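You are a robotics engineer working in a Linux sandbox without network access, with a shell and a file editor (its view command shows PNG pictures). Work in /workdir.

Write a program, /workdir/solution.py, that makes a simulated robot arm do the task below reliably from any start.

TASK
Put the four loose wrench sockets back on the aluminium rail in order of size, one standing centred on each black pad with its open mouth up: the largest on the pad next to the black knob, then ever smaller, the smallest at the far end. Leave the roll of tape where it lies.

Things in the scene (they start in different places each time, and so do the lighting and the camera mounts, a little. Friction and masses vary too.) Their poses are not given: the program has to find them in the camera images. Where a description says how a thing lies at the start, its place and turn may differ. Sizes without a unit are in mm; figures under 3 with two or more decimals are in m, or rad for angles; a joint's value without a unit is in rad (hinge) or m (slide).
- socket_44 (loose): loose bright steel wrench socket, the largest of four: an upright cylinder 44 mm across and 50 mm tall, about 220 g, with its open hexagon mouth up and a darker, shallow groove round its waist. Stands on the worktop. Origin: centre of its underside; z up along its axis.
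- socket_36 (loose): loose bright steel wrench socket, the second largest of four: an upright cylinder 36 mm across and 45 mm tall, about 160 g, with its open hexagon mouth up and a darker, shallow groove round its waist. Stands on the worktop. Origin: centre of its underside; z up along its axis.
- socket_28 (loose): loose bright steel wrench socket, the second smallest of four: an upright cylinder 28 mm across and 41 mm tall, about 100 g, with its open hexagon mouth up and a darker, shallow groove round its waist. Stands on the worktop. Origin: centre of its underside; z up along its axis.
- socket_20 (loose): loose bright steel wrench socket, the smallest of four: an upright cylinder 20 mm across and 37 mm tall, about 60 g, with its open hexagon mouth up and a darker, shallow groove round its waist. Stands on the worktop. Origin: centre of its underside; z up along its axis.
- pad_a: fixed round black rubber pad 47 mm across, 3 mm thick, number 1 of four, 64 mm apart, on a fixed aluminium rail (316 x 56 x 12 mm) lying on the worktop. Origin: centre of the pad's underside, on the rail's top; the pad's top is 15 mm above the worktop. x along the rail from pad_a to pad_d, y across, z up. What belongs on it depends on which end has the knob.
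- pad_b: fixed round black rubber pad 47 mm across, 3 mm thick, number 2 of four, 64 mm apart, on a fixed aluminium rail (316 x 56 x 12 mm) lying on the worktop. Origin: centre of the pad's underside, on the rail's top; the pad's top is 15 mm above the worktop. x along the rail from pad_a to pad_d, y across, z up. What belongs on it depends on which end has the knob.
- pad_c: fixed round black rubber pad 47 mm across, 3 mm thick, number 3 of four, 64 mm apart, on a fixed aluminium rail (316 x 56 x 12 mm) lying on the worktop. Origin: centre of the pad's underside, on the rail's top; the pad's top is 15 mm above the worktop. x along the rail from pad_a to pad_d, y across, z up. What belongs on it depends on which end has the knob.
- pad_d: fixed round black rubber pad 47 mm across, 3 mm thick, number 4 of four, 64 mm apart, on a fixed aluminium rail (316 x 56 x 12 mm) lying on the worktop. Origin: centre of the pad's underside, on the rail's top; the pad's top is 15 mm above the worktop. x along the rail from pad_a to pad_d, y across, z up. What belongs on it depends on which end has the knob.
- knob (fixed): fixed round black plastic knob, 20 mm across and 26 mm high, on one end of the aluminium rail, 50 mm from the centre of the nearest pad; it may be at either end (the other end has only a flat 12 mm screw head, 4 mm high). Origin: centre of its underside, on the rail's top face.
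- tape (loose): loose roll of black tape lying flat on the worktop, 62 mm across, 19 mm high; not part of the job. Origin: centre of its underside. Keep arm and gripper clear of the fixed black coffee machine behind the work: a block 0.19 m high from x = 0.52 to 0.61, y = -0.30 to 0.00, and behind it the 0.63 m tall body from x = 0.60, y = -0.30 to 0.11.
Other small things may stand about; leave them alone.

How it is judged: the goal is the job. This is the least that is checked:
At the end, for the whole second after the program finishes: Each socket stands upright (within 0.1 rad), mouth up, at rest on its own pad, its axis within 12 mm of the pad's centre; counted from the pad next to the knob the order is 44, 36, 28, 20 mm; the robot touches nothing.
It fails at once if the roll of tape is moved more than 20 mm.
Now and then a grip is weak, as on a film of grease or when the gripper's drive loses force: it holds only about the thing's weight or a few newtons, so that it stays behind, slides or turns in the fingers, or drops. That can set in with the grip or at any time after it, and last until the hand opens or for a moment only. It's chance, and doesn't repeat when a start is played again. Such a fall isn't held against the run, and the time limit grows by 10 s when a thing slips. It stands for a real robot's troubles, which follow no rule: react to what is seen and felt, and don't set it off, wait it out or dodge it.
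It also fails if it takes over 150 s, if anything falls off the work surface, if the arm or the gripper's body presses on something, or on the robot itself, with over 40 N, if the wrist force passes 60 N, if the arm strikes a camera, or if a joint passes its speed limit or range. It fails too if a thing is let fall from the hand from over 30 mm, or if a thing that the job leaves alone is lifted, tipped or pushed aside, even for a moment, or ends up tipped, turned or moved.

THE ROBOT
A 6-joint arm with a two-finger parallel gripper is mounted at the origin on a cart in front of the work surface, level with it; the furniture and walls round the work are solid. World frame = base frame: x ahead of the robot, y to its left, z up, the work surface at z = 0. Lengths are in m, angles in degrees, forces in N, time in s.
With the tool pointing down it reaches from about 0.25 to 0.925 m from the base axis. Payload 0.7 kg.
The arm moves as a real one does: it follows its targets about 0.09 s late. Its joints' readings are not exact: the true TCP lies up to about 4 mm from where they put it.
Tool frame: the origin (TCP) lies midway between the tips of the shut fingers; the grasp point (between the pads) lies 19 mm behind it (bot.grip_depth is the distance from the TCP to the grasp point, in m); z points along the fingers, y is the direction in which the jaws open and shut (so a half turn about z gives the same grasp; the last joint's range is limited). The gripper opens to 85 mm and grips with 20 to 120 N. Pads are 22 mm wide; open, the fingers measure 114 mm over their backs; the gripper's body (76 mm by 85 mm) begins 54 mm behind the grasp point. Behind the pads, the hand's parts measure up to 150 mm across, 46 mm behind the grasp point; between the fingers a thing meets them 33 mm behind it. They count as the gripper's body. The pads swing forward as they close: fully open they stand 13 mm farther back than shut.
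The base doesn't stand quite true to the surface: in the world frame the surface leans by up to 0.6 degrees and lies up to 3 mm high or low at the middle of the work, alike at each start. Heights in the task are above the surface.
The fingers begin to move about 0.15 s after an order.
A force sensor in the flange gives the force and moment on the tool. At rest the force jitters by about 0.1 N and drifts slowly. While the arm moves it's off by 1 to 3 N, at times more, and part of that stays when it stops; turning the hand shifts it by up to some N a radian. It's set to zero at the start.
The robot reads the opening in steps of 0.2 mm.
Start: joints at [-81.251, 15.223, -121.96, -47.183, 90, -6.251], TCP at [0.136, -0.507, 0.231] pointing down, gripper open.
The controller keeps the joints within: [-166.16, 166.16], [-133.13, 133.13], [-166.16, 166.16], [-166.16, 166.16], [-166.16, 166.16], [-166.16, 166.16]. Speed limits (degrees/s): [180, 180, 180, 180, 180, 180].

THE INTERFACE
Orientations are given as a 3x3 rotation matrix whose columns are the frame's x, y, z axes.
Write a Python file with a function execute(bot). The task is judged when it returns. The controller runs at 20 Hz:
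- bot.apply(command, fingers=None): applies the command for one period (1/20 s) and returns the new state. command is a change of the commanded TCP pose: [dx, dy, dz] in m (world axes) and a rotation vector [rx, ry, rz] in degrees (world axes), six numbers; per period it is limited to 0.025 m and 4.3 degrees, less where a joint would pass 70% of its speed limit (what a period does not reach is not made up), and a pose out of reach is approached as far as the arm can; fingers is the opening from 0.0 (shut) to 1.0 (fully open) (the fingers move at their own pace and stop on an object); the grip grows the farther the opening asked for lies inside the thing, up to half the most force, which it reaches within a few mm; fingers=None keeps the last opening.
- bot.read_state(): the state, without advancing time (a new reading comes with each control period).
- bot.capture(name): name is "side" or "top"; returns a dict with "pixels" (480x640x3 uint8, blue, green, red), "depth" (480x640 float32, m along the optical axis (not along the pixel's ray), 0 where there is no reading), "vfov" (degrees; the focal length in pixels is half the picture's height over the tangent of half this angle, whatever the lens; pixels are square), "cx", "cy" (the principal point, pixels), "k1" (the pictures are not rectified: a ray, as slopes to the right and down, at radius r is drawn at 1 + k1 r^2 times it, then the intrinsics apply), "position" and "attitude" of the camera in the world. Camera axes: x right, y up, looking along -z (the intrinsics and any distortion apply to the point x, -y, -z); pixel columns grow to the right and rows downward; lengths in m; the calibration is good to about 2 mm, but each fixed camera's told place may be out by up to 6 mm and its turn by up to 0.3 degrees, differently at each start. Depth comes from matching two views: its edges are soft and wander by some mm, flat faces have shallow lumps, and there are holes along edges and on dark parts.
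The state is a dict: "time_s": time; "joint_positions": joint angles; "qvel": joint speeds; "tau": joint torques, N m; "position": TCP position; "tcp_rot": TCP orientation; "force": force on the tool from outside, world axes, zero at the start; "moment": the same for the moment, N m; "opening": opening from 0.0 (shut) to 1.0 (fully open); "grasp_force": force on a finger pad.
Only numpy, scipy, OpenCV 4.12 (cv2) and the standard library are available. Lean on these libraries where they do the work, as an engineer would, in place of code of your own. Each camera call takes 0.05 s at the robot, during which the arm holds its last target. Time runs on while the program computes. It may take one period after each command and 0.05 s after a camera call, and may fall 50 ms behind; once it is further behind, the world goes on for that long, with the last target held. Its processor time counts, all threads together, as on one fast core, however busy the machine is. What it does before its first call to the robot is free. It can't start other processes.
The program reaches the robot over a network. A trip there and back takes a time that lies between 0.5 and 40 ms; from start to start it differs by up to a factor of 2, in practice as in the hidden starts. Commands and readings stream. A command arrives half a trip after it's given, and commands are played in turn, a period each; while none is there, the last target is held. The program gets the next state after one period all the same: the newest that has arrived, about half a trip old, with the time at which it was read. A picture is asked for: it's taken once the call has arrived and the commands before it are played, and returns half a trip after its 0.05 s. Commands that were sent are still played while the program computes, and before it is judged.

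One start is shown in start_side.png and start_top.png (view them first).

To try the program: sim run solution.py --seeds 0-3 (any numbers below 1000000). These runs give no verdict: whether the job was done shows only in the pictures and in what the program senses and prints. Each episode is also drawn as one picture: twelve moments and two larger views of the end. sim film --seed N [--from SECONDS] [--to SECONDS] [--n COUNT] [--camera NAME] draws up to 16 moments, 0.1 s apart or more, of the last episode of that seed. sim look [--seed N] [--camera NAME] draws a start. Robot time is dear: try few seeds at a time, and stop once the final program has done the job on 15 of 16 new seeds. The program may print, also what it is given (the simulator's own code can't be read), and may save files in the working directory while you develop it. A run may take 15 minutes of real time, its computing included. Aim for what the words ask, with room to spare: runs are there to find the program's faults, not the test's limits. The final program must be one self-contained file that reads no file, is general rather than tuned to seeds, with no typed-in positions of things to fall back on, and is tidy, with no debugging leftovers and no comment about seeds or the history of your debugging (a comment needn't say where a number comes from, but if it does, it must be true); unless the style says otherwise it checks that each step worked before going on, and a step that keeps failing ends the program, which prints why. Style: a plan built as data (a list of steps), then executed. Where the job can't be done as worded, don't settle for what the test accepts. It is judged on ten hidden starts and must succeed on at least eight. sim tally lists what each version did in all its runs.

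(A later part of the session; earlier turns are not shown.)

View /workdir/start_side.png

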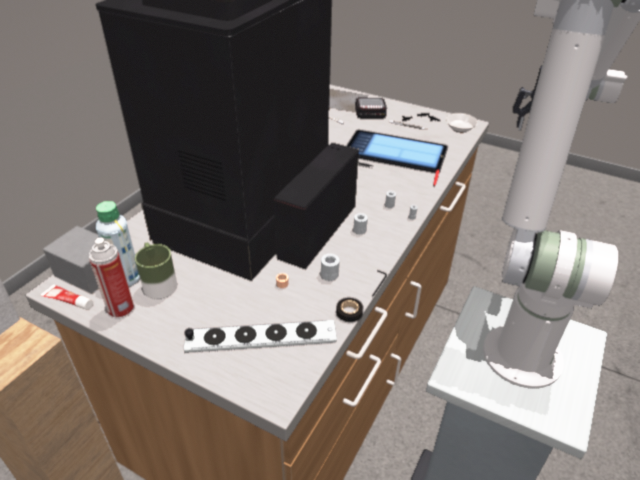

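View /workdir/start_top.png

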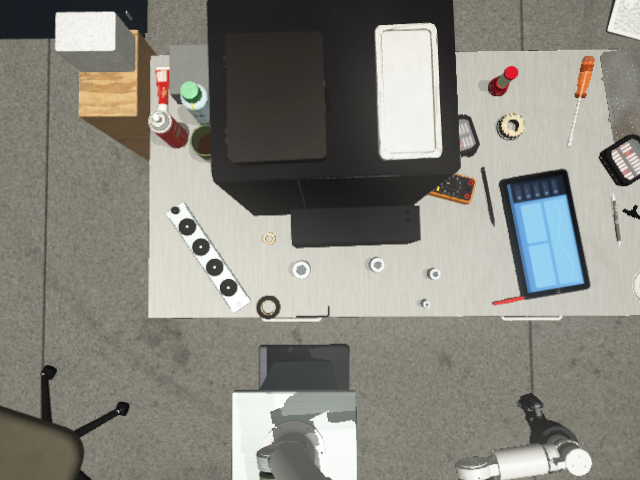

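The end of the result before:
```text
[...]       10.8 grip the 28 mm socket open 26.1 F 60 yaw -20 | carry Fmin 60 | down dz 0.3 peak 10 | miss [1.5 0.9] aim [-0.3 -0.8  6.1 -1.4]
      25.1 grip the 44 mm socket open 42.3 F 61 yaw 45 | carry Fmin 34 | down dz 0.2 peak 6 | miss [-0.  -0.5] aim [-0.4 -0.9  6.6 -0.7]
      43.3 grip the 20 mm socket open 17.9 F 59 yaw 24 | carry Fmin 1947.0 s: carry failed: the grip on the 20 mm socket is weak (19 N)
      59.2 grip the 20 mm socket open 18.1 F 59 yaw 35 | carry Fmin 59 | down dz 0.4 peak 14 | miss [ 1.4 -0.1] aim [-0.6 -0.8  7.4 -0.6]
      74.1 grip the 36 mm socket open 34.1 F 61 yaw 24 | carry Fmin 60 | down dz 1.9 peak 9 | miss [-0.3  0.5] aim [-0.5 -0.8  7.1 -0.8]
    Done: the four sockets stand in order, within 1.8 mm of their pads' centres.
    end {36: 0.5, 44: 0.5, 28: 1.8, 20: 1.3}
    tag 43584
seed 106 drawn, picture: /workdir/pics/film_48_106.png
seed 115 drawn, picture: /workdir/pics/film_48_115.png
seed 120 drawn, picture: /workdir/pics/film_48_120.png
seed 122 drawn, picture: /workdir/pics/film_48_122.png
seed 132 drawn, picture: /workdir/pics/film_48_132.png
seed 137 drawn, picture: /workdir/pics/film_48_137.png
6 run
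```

```bash
cd /workdir; python3 - <<'E'
import pickle,itertools,numpy as np
for t in(43584,43598,45779):
    log,_,_=pickle.load(open(f'data/run_{t}.pkl','rb'))
    for k,g in itertools.groupby(log,key=lambda l:l[0]):
        g=[l[2] for l in g];F=np.array([s['force'] for s in g]);G=np.array([s['grasp_force'] for s in g])
        if k and k[0] in('carry','approach','inspect','grip'): print(t,k[0],np.linalg.norm(np.diff(F,axis=0),axis=1).max().round(1),np.linalg.norm(np.diff(F[8:],axis=0),axis=1).max(initial=0).round(1),end=' | ')
        if k and k[0]=='carry' and 25<G.min()<50: i=G.argmin();print('\n',i,len(G),[(s['position'].round(3).tolist(),round(s['grasp_force']),s['force'].round().tolist()) for s in g[max(i-3,0):i+5]])
    print()
E
cat solution.py; awk 'length>100' solution.py | wc -l
```

View /workdir/pics/film_48_122.png

```text
43584 approach 3.6 3.6 | 43584 grip 3.3 0.0 | 43584 carry 3.8 3.3 | 43584 inspect 4.3 4.3 | 43584 approach 4.1 4.1 | 43584 grip 7.9 0.0 | 43584 carry 7.6 4.0 | 
 8 97 [([0.407, -0.128, 0.034], 34, [-5.0, -0.0, -3.0]), ([0.407, -0.128, 0.04], 34, [-5.0, 1.0, -4.0]), ([0.407, -0.128, 0.046], 34, [-5.0, -1.0, -3.0]), ([0.408, -0.128, 0.051], 34, [-5.0, -1.0, -2.0]), ([0.408, -0.128, 0.054], 34, [-5.0, -1.0, -2.0]), ([0.408, -0.129, 0.055], 34, [-5.0, -1.0, -2.0]), ([0.407, -0.129, 0.055], 34, [-5.0, -1.0, -2.0]), ([0.406, -0.131, 0.055], 34, [-5.0, -0.0, -3.0])]
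43584 inspect 4.7 4.7 | 43584 approach 2.9 2.9 | 43584 grip 3.2 0.0 | 43584 carry 3.8 3.8 | 43584 approach 4.1 4.1 | 43584 grip 2.1 0.0 | 43584 carry 3.7 3.1 | 43584 inspect 4.8 4.8 | 43584 approach 5.0 5.0 | 43584 grip 3.7 0.0 | 43584 carry 8.2 3.8 | 43584 inspect 5.1 5.1 | 
43598 approach 3.4 3.4 | 43598 grip 3.1 0.0 | 43598 carry 3.9 3.4 | 43598 inspect 3.6 3.6 | 43598 approach 4.8 4.8 | 43598 grip 4.0 0.0 | 43598 carry 5.0 3.5 | 43598 inspect 4.7 4.7 | 43598 approach 3.8 3.8 | 43598 grip 4.8 0.0 | 43598 carry 3.8 3.8 | 43598 inspect 4.9 4.9 | 43598 approach 3.8 3.8 | 43598 grip 5.3 0.0 | 43598 carry 6.6 3.7 | 43598 inspect 3.1 3.1 | 
45779 approach 3.0 3.0 | 45779 grip 11.6 0.7 | 45779 carry 3.1 3.1 | 45779 inspect 2.6 2.5 | 45779 approach 3.8 3.8 | 45779 grip 20.5 0.2 | 45779 carry 8.3 4.0 | 45779 inspect 3.2 3.2 | 45779 approach 4.0 4.0 | 45779 grip 15.6 0.3 | 45779 carry 7.0 3.4 | 45779 inspect 4.1 4.1 | 45779 approach 3.2 3.2 | 45779 grip 10.5 0.5 | 45779 carry 5.4 3.4 | 45779 inspect 3.6 3.6 | 
"""Put four wrench sockets on the pads of their rail, the largest next to the knob.

The top camera is first aligned with the arm by looking at the hand. The job is then a list of
steps, built from what the camera sees and rebuilt whenever a step reports that it failed.
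Lengths are in m, angles in degrees, forces in N. Heights are above the worktop.
"""
from collections import Counter
from dataclasses import dataclass
from itertools import permutations

import cv2
import numpy as np
from scipy import ndimage
from scipy.sparse import coo_matrix
from scipy.sparse.csgraph import dijkstra
from scipy.spatial.transform import Rotation

cv2.setNumThreads(1)


@dataclass(frozen=True)
class Socket:
    diameter: float
    height: float
    mouth: float  # apparent width of the hexagon

    def __str__(self):
        return f"the {self.diameter * 1000:.0f} mm socket"


# The things. SOCKETS is in the order in which they belong, counted from the knob.
SOCKETS = (Socket(0.044, 0.050, 0.025), Socket(0.036, 0.045, 0.019),
           Socket(0.028, 0.041, 0.013), Socket(0.020, 0.037, 0.007))
PAD_RADIUS, PAD_PITCH, PAD_TOP = 0.0235, 0.064, 0.015
RAIL_HALF = np.array([0.158, 0.028])
KNOB_RADIUS, KNOB_OFFSET, KNOB_TOP = 0.010, 0.050, 0.038
MACHINE = np.array([[[0.52, -0.30], [0.61, 0.00]],  # keep-out boxes: low corner, high corner
                    [[0.60, -0.30], [1.20, 0.11]]])
AREA = np.array([[0.30, -0.56], [0.72, 0.46]])  # where the camera searches
TALL = 0.085  # higher than any socket, even on its pad

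# The hand.
STROKE, FINGER_THICKNESS, FINGER_HALF_WIDTH = 0.085, 0.0145, 0.014
KNUCKLE_HALF, KNUCKLE_RISE = np.array([0.0135, 0.075]), 0.065
BODY_HALF, BODY_RISE = np.array([0.040, 0.0425]), 0.070
LINKAGE_HALF, LINKAGE_RISE = np.array([0.020, 0.075]), 0.035
PAD_SWING = 0.013

# The way of working.
JAW_GAP = 0.007  # between each open finger and the socket
SQUEEZE = 0.008  # how far inside the socket the fingers are sent
OVERLAP = 0.022  # how far the fingertips reach below the socket's top
HEADROOM = 0.009  # left under the hand when it passes over something
TRAVEL_HEIGHT = 0.095
INNER_REACH = 0.32
FAST, CARRY, NEAR, TOUCH = 0.30, 0.14, 0.025, 0.007  # speeds, m/s
ACCELERATION, TURN_RATE, PERIOD = 0.7, 60.0, 0.05
TOUCH_FORCE, BUMP_FORCE, CRASH_FORCE = 3.5, 7.0, 20.0
FIRM_GRIP = 20.0
CENTRED = 0.003  # a socket farther than this from its pad's centre is set again
LATE = 130.0  # s
MAX_FAILURES = 4

PIXEL, CELL = 0.001, 0.004  # grid steps for template matching and for maps


class StepFailed(Exception):
    """A step did not work; the job may go on after a fresh look."""


# ---------------------------------------------------------------- geometry

def grid(low, high, step):
    """Points from corner to corner, indexed [along x, along y, coordinate]."""
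    axes = [np.arange(a, b + step / 2, step) for a, b in zip(low, high)]
    return np.stack(np.meshgrid(*axes, indexing="ij"), axis=-1)


def norm(vectors):
    return np.linalg.norm(vectors, axis=-1)


def in_frame(points, origin, yaw):
    """Coordinates of plane points in a frame at origin, turned by yaw."""
    c, s = np.cos(np.radians(yaw)), np.sin(np.radians(yaw))
    return (points - origin) @ np.array([[c, -s], [s, c]])


def box_distance(points, half):
    """Signed distance from a rectangle centred on the origin."""
    out = np.abs(points) - half
    return norm(np.maximum(out, 0)) + np.minimum(out.max(axis=-1), 0)


def machine_distance(points):
    return np.min([box_distance(points - (low + high) / 2, (high - low) / 2)
                   for low, high in MACHINE], axis=0)


# ---------------------------------------------------------------- seeing

class View:
    """Averaged pictures of the top camera, resampled on planes parallel to the worktop."""

    def __init__(self, shots, shift, plane=None):
        self.shot = shots[0]
        self.origin = self.shot["position"] + np.append(shift, 0)
        self.focal = 240 / np.tan(np.radians(self.shot["vfov"]) / 2)
        self.colour = np.mean([s["pixels"] for s in shots], axis=0, dtype=np.float32)
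        self.grey = self.colour.min(axis=2)  # coloured things come out dark, steel does not
        self.cloud = self._cloud(np.array([s["depth"] for s in shots]))
        self.inside = np.all((self.cloud[..., :2] > AREA[0]) & (self.cloud[..., :2] < AREA[1]), -1)
        self.plane = self._fit_worktop() if plane is None else plane
        self.height = (self.cloud[..., 2] - self._level(self.cloud[..., :2])).astype(np.float32)
        self.worktop = np.median(self.colour[self.inside & (np.abs(self.height) < 0.005)], axis=0)
        self.tint = np.ptp(self.colour / self.worktop, axis=2)  # 0 for shades of the worktop's grey

    def _cloud(self, depths):
        count = (depths > 0).sum(axis=0)
        nearest = ndimage.distance_transform_edt(count == 0, return_distances=False,
                                                 return_indices=True)
        depth = (depths.sum(axis=0) / np.maximum(count, 1))[tuple(nearest)]
        row, col = np.indices(depth.shape)
        x, y = (col - self.shot["cx"]) / self.focal, (row - self.shot["cy"]) / self.focal
        scale = depth / (1 + self.shot["k1"] * (x * x + y * y))
        return self.origin + np.dstack([x * scale, -y * scale, -depth]) @ self.shot["attitude"].T

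    def _fit_worktop(self):
        xy, z = self.cloud[..., :2], self.cloud[..., 2]
        near = self.inside & (np.abs(z) < 0.025)
        terms, z = np.c_[xy[near], np.ones(near.sum())], z[near]
        error = z - np.median(z)
        for band in (0.008, 0.006, 0.005):
            flat = np.abs(error) < band
            plane = np.linalg.lstsq(terms[flat], z[flat], rcond=None)[0]
            error = z - terms @ plane
        return plane

    def _level(self, xy):
        return xy @ self.plane[:2] + self.plane[2]

    def sample(self, image, xy, height):
        """What the image shows at a grid of points lying at the given height."""
        points = np.dstack([xy, self._level(xy) + height])
        x, y, z = np.moveaxis((points - self.origin) @ self.shot["attitude"], -1, 0)
        x, y = -x / z, y / z
        scale = self.focal * (1 + self.shot["k1"] * (x * x + y * y))
        return cv2.remap(image, (self.shot["cx"] + scale * x).astype(np.float32),
                         (self.shot["cy"] + scale * y).astype(np.float32), cv2.INTER_LINEAR)

    def tallest(self, xy, radius, height):
        """The greatest height seen within the radius round a point."""
        patch = grid(xy - radius, xy + radius, PIXEL)
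        return self.sample(self.height, patch, height)[norm(patch - xy) <= radius].max()

    def raised(self, xy, height, rise):
        """Where a point seen at xy and height really is, if it lies higher by rise."""
        return xy + (self.origin[:2] - xy) * rise / (self.origin[2] - height)


def disc_match(image, dark_radius, bright_radius):
    """Correlation, at every pixel, with a dark disc inside a bright ring."""
    reach = np.full(2, round(bright_radius / PIXEL) * PIXEL)
    radius = norm(grid(-reach, reach, PIXEL))
    template = np.clip((radius - dark_radius) / 0.004, -0.5, 0.5).astype(np.float32)
    mask = (radius <= bright_radius).astype(np.float32)
    mask /= mask.sum()
    template -= (template * mask).sum()
    template /= np.sqrt((template ** 2 * mask).sum())
    mean = cv2.filter2D(image, -1, mask)
    variance = np.maximum(cv2.filter2D(image * image, -1, mask) - mean * mean, 0)
    noise = 0.05 * mean + 1  # keeps faint texture from matching
    return cv2.filter2D(image, -1, template * mask) / np.sqrt(variance + noise ** 2)


def peak(score, points):
    """The best score and, to a fraction of a pixel, its place."""
    best = np.unravel_index(score.argmax(), score.shape)
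    weight = np.maximum(score - 0.95 * score[best], 0) * (norm(points - points[best]) < 0.004)
    if weight.sum() <= 0:
        return 0.0, points[best]
    return score[best], np.average(points.reshape(-1, 2), axis=0, weights=weight.ravel())


def find_hand(view, tcp, yaw):
    """Where the camera sees the axis of the open hand, by the ends of its dark knuckles."""
    points = grid(tcp[:2] - 0.11, tcp[:2] + 0.11, PIXEL)
    image = np.sqrt(view.sample(view.grey, points, tcp[2] + KNUCKLE_RISE))
    local = in_frame(grid([-0.085] * 2, [0.085] * 2, PIXEL), 0, yaw)
    edge = box_distance(local, KNUCKLE_HALF) / 0.002
    along, aside = local[..., 1], in_frame(view.origin[:2], tcp[:2], yaw)[1]
    # Seen from the side, the wrist hides the farther knuckle.
    outward = np.abs(along) if abs(aside) < 0.05 else along * np.sign(aside)
    kernel = edge * np.exp(-edge ** 2 / 2) * (outward > BODY_HALF[1] + 0.008)
    kernel[kernel > 0] /= kernel[kernel > 0].sum()
    kernel[kernel < 0] /= -kernel[kernel < 0].sum()
    contrast = cv2.filter2D(image, -1, kernel.astype(np.float32))
    return peak(contrast * (norm(points - tcp[:2]) < 0.022), points)


@dataclass
class Rail:
    pads: np.ndarray  # centres, counted from the knob
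    knob: np.ndarray
    yaw: float  # of the rail's long axis, within a quarter turn of x

    def distance(self, points):
        return box_distance(in_frame(points, self.pads.mean(axis=0), self.yaw), RAIL_HALF)


def find_pads(view):
    """Four black discs in a row at the pads' pitch; the last may be hidden by something tall."""
    points = grid(*AREA, PIXEL)
    score = disc_match(view.sample(view.grey, points, PAD_TOP), PAD_RADIUS, RAIL_HALF[1])
    height = cv2.blur(view.sample(view.height, points, PAD_TOP), (15, 15))
    score[np.abs(height - PAD_TOP) > 0.015] = 0
    spots = points[(score == ndimage.maximum_filter(score, 31)) & (score > 0.5)]
    steps = np.arange(4)
    for first, third in permutations(spots, 2):
        row = first + PAD_PITCH * np.outer(steps, third - first) / norm(third - first)
        used = norm(row[:, None] - spots).min(axis=1) < 0.005
        if not used[:3].all():
            continue
        hidden = np.array([view.tallest(pad, PAD_RADIUS, PAD_TOP) > TALL for pad in row])
        if (used[3] or hidden[3]) and not hidden[:3].any():
            seen = [peak(score * (norm(points - pad) < 0.008), points)[1] for pad in row[~hidden]]
            step, start = np.polyfit(steps[~hidden], seen, 1)
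            return start + np.outer(steps, step)
    raise StepFailed("the rail's four pads are not in sight")


def knob_evidence(view, end, towards_pads):
    """From 0 (bare rail) to 2 (dark and raised); undecided where something tall hides the end."""
    patch = grid(end - 0.005, end + 0.005, PIXEL)
    height = view.sample(view.height, patch, KNOB_TOP).mean()
    if height > 2 * KNOB_TOP:
        return 1.0
    near = end + 0.020 * towards_pads
    metal = view.sample(view.grey, grid(near - 0.010, near + 0.010, PIXEL), PAD_TOP).max()
    shade = np.median(view.sample(view.grey, patch, KNOB_TOP)) / metal
    return np.interp(shade, [0.4, 0.8], [1, 0]) + np.interp(height, [0.016, 0.026], [0, 1])


def find_rail(view):
    pads = find_pads(view)
    along = (pads[-1] - pads[0]) / norm(pads[-1] - pads[0])
    ends = pads[0] - KNOB_OFFSET * along, pads[-1] + KNOB_OFFSET * along
    lead = knob_evidence(view, ends[0], along) - knob_evidence(view, ends[1], -along)
    if abs(lead) < 0.3:
        raise StepFailed("cannot tell which end of the rail has the knob")
    yaw = (np.degrees(np.arctan2(along[1], along[0])) + 90) % 180 - 90
    return Rail(pads, ends[0], yaw) if lead > 0 else Rail(pads[::-1], ends[1], yaw)


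def identify(view, xy, level):
    """The socket whose mouth is the dark spot at xy, or None if no steel rim encloses it."""
    radii, angles = np.arange(0, 0.020, 0.0005), np.radians(np.arange(0, 360, 10))
    spokes = xy + radii[:, None, None] * np.c_[np.cos(angles), np.sin(angles)]
    polar = view.sample(view.grey, spokes, level)
    profile = np.median(polar, axis=1)
    for socket in SOCKETS:
        on_rim = np.searchsorted(radii, (socket.mouth + socket.diameter) / 4)
        rim, mouth = profile[on_rim], profile[0]
        middle = (rim + mouth) / 2
        width = 2 * radii[np.argmax(profile > middle)]
        if (abs(width - socket.mouth) <= 0.003 and np.quantile(polar[on_rim], 0.1) > middle
                and rim > 1.2 * mouth and rim > 0.4 * view.worktop.min()
                and np.median(view.sample(view.tint, spokes, level)[on_rim]) < 0.25):
            return socket
    return None


def find_sockets(view, rail):
    """The sockets that stand mouth up, as {socket: (x, y, height of its underside)}."""
    points = grid(*AREA, PIXEL)
    level = SOCKETS[-1].height
    image = view.sample(view.grey, points, level)
    height = view.sample(view.height, points, level)
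    tall = cv2.blur(height, (7, 7)) - PAD_TOP * (rail.distance(points) < 0.006)
    likely = ((tall > 0.008) & (ndimage.maximum_filter(height, 15) < TALL)
              & (norm(points - rail.knob) > 2 * KNOB_RADIUS))
    scores = {s: likely * disc_match(image, s.mouth / 2, s.diameter / 2 - 0.003) for s in SOCKETS}
    best = np.max(list(scores.values()), axis=0)
    matches = []
    for i, j in np.argwhere((best == ndimage.maximum_filter(best, 15)) & (best > 0.65)):
        socket = identify(view, points[i, j], level)
        if socket:
            around = np.s_[max(i - 4, 0):i + 5, max(j - 4, 0):j + 5]
            matches.append((*peak(scores[socket][around], points[around]), socket))
    found = {}
    for _, xy, socket in sorted(matches, key=lambda m: -m[0]):
< truncated lines 297-449 >
..._rail < held.diameter / 2 + 0.010)
        cost += 12 * ((off_rail > -0.016) & (off_rail < held.diameter / 2))  # it would tip here
    path = AREA[0] + CELL * cheapest_path(cost, (start[:2] - AREA[0]) / CELL, (goal - AREA[0]) / CELL)

    # The turn of the hand is a second path, over (place along the first path, yaw).
    choices = np.arange(-90, 91, 2.0)
    gap = np.transpose([machine_clearance(path, yaw) for yaw in choices])
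    ends = np.c_[[0, len(path) - 1], np.interp([start[3], goal_yaw], choices, range(len(choices)))]
    along, turn = cheapest_path(1 + 300 * crowding(gap, 0.022), *ends).T
    path = np.transpose([np.interp(along, range(len(path)), column) for column in path.T])
    yaws = np.interp(turn, range(len(choices)), choices)
    if min(machine_clearance(xy, yaw) for xy, yaw in zip(path, yaws)) < 0:
        raise StepFailed("there is no way past the coffee machine")

    points, tops = scene.cells[heights > 0], heights[heights > 0]
    lows = []
    for xy, yaw in zip(path, yaws):
        local = in_frame(points, xy, yaw)
        low = max(tops[box_distance(local, half) < 0.008].max(initial=0) - rise
                  for half, rise in hand_parts(held.diameter if held else STROKE))
        if held:
            ground = tops[norm(local) < held.diameter / 2 + 0.008].max(initial=0)
            low = max(low, ground + held.height - tip_offset(held))
        lows.append(max(low + HEADROOM, 0 if held else TRAVEL_HEIGHT))
    z = ndimage.uniform_filter1d(ndimage.maximum_filter1d(lows, 9), 9)
    return np.c_[path, z, yaws]


# ---------------------------------------------------------------- moving

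def attitude(pose):
    return Rotation.from_euler("xz", [180, pose[3]], degrees=True)


class Arm:
    """Moves the downward-pointing hand through poses (x, y, z, yaw), watching force and grip."""

    def __init__(self, bot):
        self.bot = bot
        self.state = bot.read_state()
        self.pose = self.measured()
        self.fingers = STROKE
        self.held = None

    def measured(self):
        x_axis = self.state["tcp_rot"][:, 0]
        return np.append(self.state["position"], np.degrees(np.arctan2(x_axis[1], x_axis[0])))

    @property
    def opening(self):
        return self.state["opening"] * STROKE

    def _send(self, pose):
        turn = (attitude(pose) * attitude(self.pose).inv()).as_rotvec(degrees=True)
        self.state = self.bot.apply(np.append(pose[:3] - self.pose[:3], turn), self.fingers / STROKE)
        self.pose = pose

    def wait(self, seconds):
        for _ in range(round(seconds / PERIOD)):
            self._send(self.pose)

    def set_fingers(self, width):
        """Moves the fingers and waits until they have stopped."""
        self.fingers = width
        self.wait(0.3)
        for _ in range(20):
            before = self.opening
            self.wait(0.1)
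            if abs(self.opening - before) < 0.0003:
                break

    def check_grip(self):
        if not -0.005 < self.opening - self.held.diameter < 0.003:
            raise StepFailed(f"{self.held} is not in the hand")
        # Higher up, the socket is over something and it is safer to carry on.
        if self.state["grasp_force"] < FIRM_GRIP and self.pose[2] < self.held.height + HEADROOM:
            raise StepFailed(f"the grip on {self.held} is weak ({self.state['grasp_force']:.0f} N)")

    def follow(self, poses, speed, force_limit=CRASH_FORCE, touch=False):
        """Runs through the poses; True if, with touch, it was stopped by contact from below."""
        poses = np.vstack([self.pose, poses])
        legs = np.diff(poses, axis=0)
        turning = np.abs(legs[:, 3]) * speed / TURN_RATE
        way = np.append(0, np.cumsum(np.maximum(norm(legs[:, :3]), turning)))
        ticks = max(int(np.ceil(way[-1] / speed / PERIOD)), 1)
        ramp = np.hanning(int(speed / ACCELERATION / PERIOD) + 3)[1:-1]
        progress = np.cumsum(np.convolve(np.ones(ticks), ramp))
        rest = self.state["force"]
        for done in progress * way[-1] / progress[-1]:
            self._send(np.array([np.interp(done, way, column) for column in poses.T]))
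            push = self.state["force"] - rest
            touched = touch and push[2] > TOUCH_FORCE
            if touched or norm(push) > force_limit:
                lead = self.pose[:3] - self.state["position"]
                self._send(self.pose - np.append(np.clip(lead, -0.014, 0.014), 0))
                if touched:
                    return True
                raise StepFailed(f"the hand ran into something ({norm(push):.0f} N)")
            if self.held:
                self.check_grip()
        return False

    def to_height(self, z, speed, **guards):
        return self.follow([[*self.pose[:2], z, self.pose[3]]], speed, **guards)

    def land(self, expected):
        """Lowers the hand until contact is felt; an early one must be felt twice to be believed."""
        last = np.inf
        while self.to_height(expected - 0.008, TOUCH, touch=True):
            self.wait(0.2)
            if self.pose[2] < expected + 0.004 or last - self.pose[2] < 0.001:
                return True
            last = self.pose[2]
            self.to_height(last + 0.002, NEAR)
            self.wait(0.3)
        return False

    def travel(self, route, speed):
        if route[0, 2] > self.pose[2] + 0.005:
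            # Lifting ends whatever pressure the hand had on the ground, which is no crash.
            self.to_height(route[0, 2], speed, force_limit=2 * CRASH_FORCE)
        self.follow(route, speed)

    def settle(self):
        """Lets the arm come to rest and checks that it is where it was sent."""
        self.wait(0.3)
        miss = norm(self.state["position"] - self.pose[:3])
        if miss > 0.004:
            self.pose = self.measured()
            raise StepFailed(f"the arm stopped {miss * 1000:.0f} mm from its goal")


# ---------------------------------------------------------------- the job

class Aim:
    """What is left between camera and arm: a small shift, turn and stretch (Kalman filter)."""

    def __init__(self, centre):
        self.centre = centre
        self.terms = np.zeros(4)
        self.covariance = np.diag([0.001, 0.001, 0.008, 0.003]) ** 2

    def _basis(self, xy):
        x, y = xy - self.centre
        return np.array([[1, 0, -y, x], [0, 1, x, y]])

    def __call__(self, xy):
        """Where to send the arm for a place that the camera sees."""
        return xy + self._basis(xy) @ self.terms

    def _update(self, model, surprise):
        spread = model @ self.covariance @ model.T + 0.0007 ** 2 * np.eye(len(model))
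        if surprise @ np.linalg.solve(spread, surprise) < 12:  # outliers, such as a slip, are ignored
            gain = self.covariance @ model.T @ np.linalg.inv(spread)
            self.terms += gain @ surprise
            self.covariance -= gain @ model @ self.covariance

    def learn_from_hand(self, tcp, seen):
        """A single knuckle tells well where the hand is in x only."""
        self._update(self._basis(seen)[:1], (tcp - self(seen))[:1])

    def learn_from_socket(self, pick, drop, miss):
        """The jaws centre a socket along their axis; across it, the pick's error is carried over."""
        at_pick, at_drop = (in_frame(self._basis(p[:2]).T, 0, p[3]).T for p in (pick, drop))
        self._update(np.array([at_drop[0] - at_pick[0], at_drop[1]]), -in_frame(miss, 0, drop[3]))


class Job:
    """The steps. Each checks its own result and raises StepFailed if that is wrong."""

    def __init__(self, bot):
        self.bot, self.arm = bot, Arm(bot)
        self.shift = np.zeros(2)  # correction of the camera's told place
        self.first_shots = self.plane = self.rail = self.scene = self.aim = None
        self.pick_pose = self.drop_pose = None
        self.expected = len(SOCKETS)  # how many sockets the next look should show
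        self.gap = STROKE  # opening that clears the socket being worked on

    def shots(self):
        return [self.bot.capture("top") for _ in range(4)]

    def go(self, xy, yaw, held=None):
        route = plan_route(self.scene, self.arm.pose, xy, yaw, held)
        self.arm.travel(route, CARRY if held else FAST)

    def survey(self):
        """Finds the worktop, the rail and the sockets while the arm is out of the picture."""
        self.first_shots = self.shots()
        self.interpret_survey()

    def interpret_survey(self):
        view = View(self.first_shots, self.shift)
        self.plane, self.rail = view.plane, find_rail(view)
        self.scene = Scene(view, self.rail)

    def sight_hand(self, xy, yaw):
        """Holds the open hand at xy; returns where the arm and where the camera put it."""
        self.go(xy, yaw)
        self.arm.settle()
        view = View(self.shots(), self.shift, self.plane)
        pose = self.arm.measured()
        contrast, seen = find_hand(view, pose[:3], pose[3])
        if contrast < 1.0:
            raise StepFailed("the camera does not see the hand")
        return pose[:2], seen

    def align(self):
        """Shows the hand to the camera, aside and then right below it, to match the two."""
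        below = self.first_shots[0]["position"][:2]
        spot = np.array([min(below[0], MACHINE[0, 0, 0] - 0.095), below[1]])
        aside = spot - [0, 0.25]
        self.arm.follow([[*aside, self.arm.pose[2], 0]], FAST)
        tcp, seen = self.sight_hand(aside, 0)
        errors = [np.subtract(*self.sight_hand(spot + [0, offset], yaw))
                  for offset, yaw in ((0, -8), (0.012, 8))]
        if norm(errors[0] - errors[1]) > 0.004:
            raise StepFailed("two sightings of the hand disagree")
        correction = np.mean(errors, axis=0)
        self.shift = self.shift + correction
        self.aim = Aim(spot)
        self.aim.learn_from_hand(tcp, seen + correction)

    def approach(self, socket):
        """Brings the open fingers down on either side of the socket."""
        place = self.locate(socket)
        yaw = choose_yaw(self.scene, socket, place)
        self.arm.fingers = self.gap = open_width(socket)
        self.go(self.aim(place[:2]), yaw)
        self.arm.to_height(place[2] + socket.height + 0.006, CARRY)
        self.arm.settle()
        self.arm.to_height(place[2] + grip_height(socket), NEAR, force_limit=BUMP_FORCE)

    def grip(self, socket):
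        self.arm.set_fingers(socket.diameter - SQUEEZE)
        self.pick_pose, self.arm.held = self.arm.measured(), socket
        self.arm.check_grip()

    def carry(self, socket):
        pad = self.scene.pad(socket)
        self.go(self.aim(pad[:2]), choose_yaw(self.scene, socket, pad), held=socket)

    def set_down(self, socket):
        """Lowers the socket until its pad is felt."""
        self.arm.settle()
        landed = self.arm.land(PAD_TOP + grip_height(socket))
        self.drop_pose, self.arm.held = self.arm.measured(), None
        if not landed:
            raise StepFailed(f"{socket} was not felt to land on its pad")

    def unload(self):
        """Puts down, where the hand is, a socket that is still between the fingers."""
        socket, self.arm.held = self.arm.held, None
        self.arm.wait(0.3)
        if socket and self.arm.opening > self.arm.fingers + 0.002:
            ground = PAD_TOP * (self.rail.distance(self.arm.pose[:2]) < 0)
            self.arm.land(ground + grip_height(socket))

    def release(self):
        self.arm.set_fingers(self.gap)
        if self.arm.opening < self.gap - 0.003:
            raise StepFailed("the hand does not open")

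    def look(self):
        """Takes the arm off the worktop and looks; from elsewhere too if a socket is not seen."""
        scenes = []
        for bearing in np.radians([20, -25, 50]):
            self.go((INNER_REACH + 0.005) * np.array([np.cos(bearing), np.sin(bearing)]), 0)
            self.arm.wait(0.1)
            scenes.append(Scene(View(self.shots(), self.shift, self.plane), self.rail))
            if len(scenes[-1].sockets) >= self.expected:
                break
        self.scene = max(scenes, key=lambda scene: len(scene.sockets))
        self.expected = len(self.scene.sockets)

    def locate(self, socket):
        if socket not in self.scene.sockets:
            self.expected = len(SOCKETS)
            raise StepFailed(f"{socket} is not seen standing mouth up")
        return self.scene.sockets[socket]

    def check(self, socket):
        self.locate(socket)
        if not self.is_home(socket):
            miss = norm(self.scene.miss(socket))
            raise StepFailed(f"{socket} stands {miss * 1000:.1f} mm off its pad's centre")

    def inspect(self, socket):
        """Looks whether the socket stands centred, and learns from what it is off."""
        self.look()
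        if socket in self.scene.sockets:
            self.aim.learn_from_socket(self.pick_pose, self.drop_pose, self.scene.miss(socket))
        self.check(socket)

    def is_home(self, socket):
        """Centred on its pad; judged less finely once there is no time left to set it again."""
        late = self.arm.state["time_s"] > LATE
        return norm(self.scene.miss(socket)) < CENTRED * (2 if late else 1)

    def plan(self):
        """The steps still to do. The socket nearest the rail goes first, which clears the way."""
        loose = [s for s in self.scene.sockets if not self.is_home(s)]
        loose.sort(key=lambda s: self.rail.distance(self.scene.sockets[s][:2]))
        steps = []
        for socket in loose:
            steps += [("approach", socket), ("grip", socket), ("carry", socket),
                      ("set_down", socket), ("release",), ("inspect", socket)]
        return steps + [("check", socket) for socket in SOCKETS]


SETUP = [("survey",), ("align",), ("interpret_survey",)]
RECOVERY = [("unload",), ("release",), ("look",), ("plan",)]


def run(job, steps, recovery=()):
    """Executes the steps. A failed one is followed by the recovery, or else simply tried again."""
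    steps, failures = list(steps), Counter()
    while steps:
        step = name, *arguments = steps.pop(0)
        try:
            if name == "plan":
                steps = job.plan()
            else:
                getattr(job, name)(*arguments)
        except StepFailed as reason:
            failures[step] += 1
            print(f"{job.arm.state['time_s']:.1f} s: {name} failed: {reason}")
            if failures[step] >= MAX_FAILURES:
                print(f"Giving up: {name} failed {MAX_FAILURES} times: {reason}")
                return False
            steps = list(recovery) or [step] + steps
    return True


def execute(bot):
    job = Job(bot)
    if not run(job, SETUP):
        return
    if run(job, job.plan(), RECOVERY):
        worst = max(norm(job.scene.miss(socket)) for socket in SOCKETS)
        print(f"Done: the four sockets stand in order, within {worst * 1000:.1f} mm of their pads' centres.")
    else:
        run(job, [("unload",), ("release",)])
6
```

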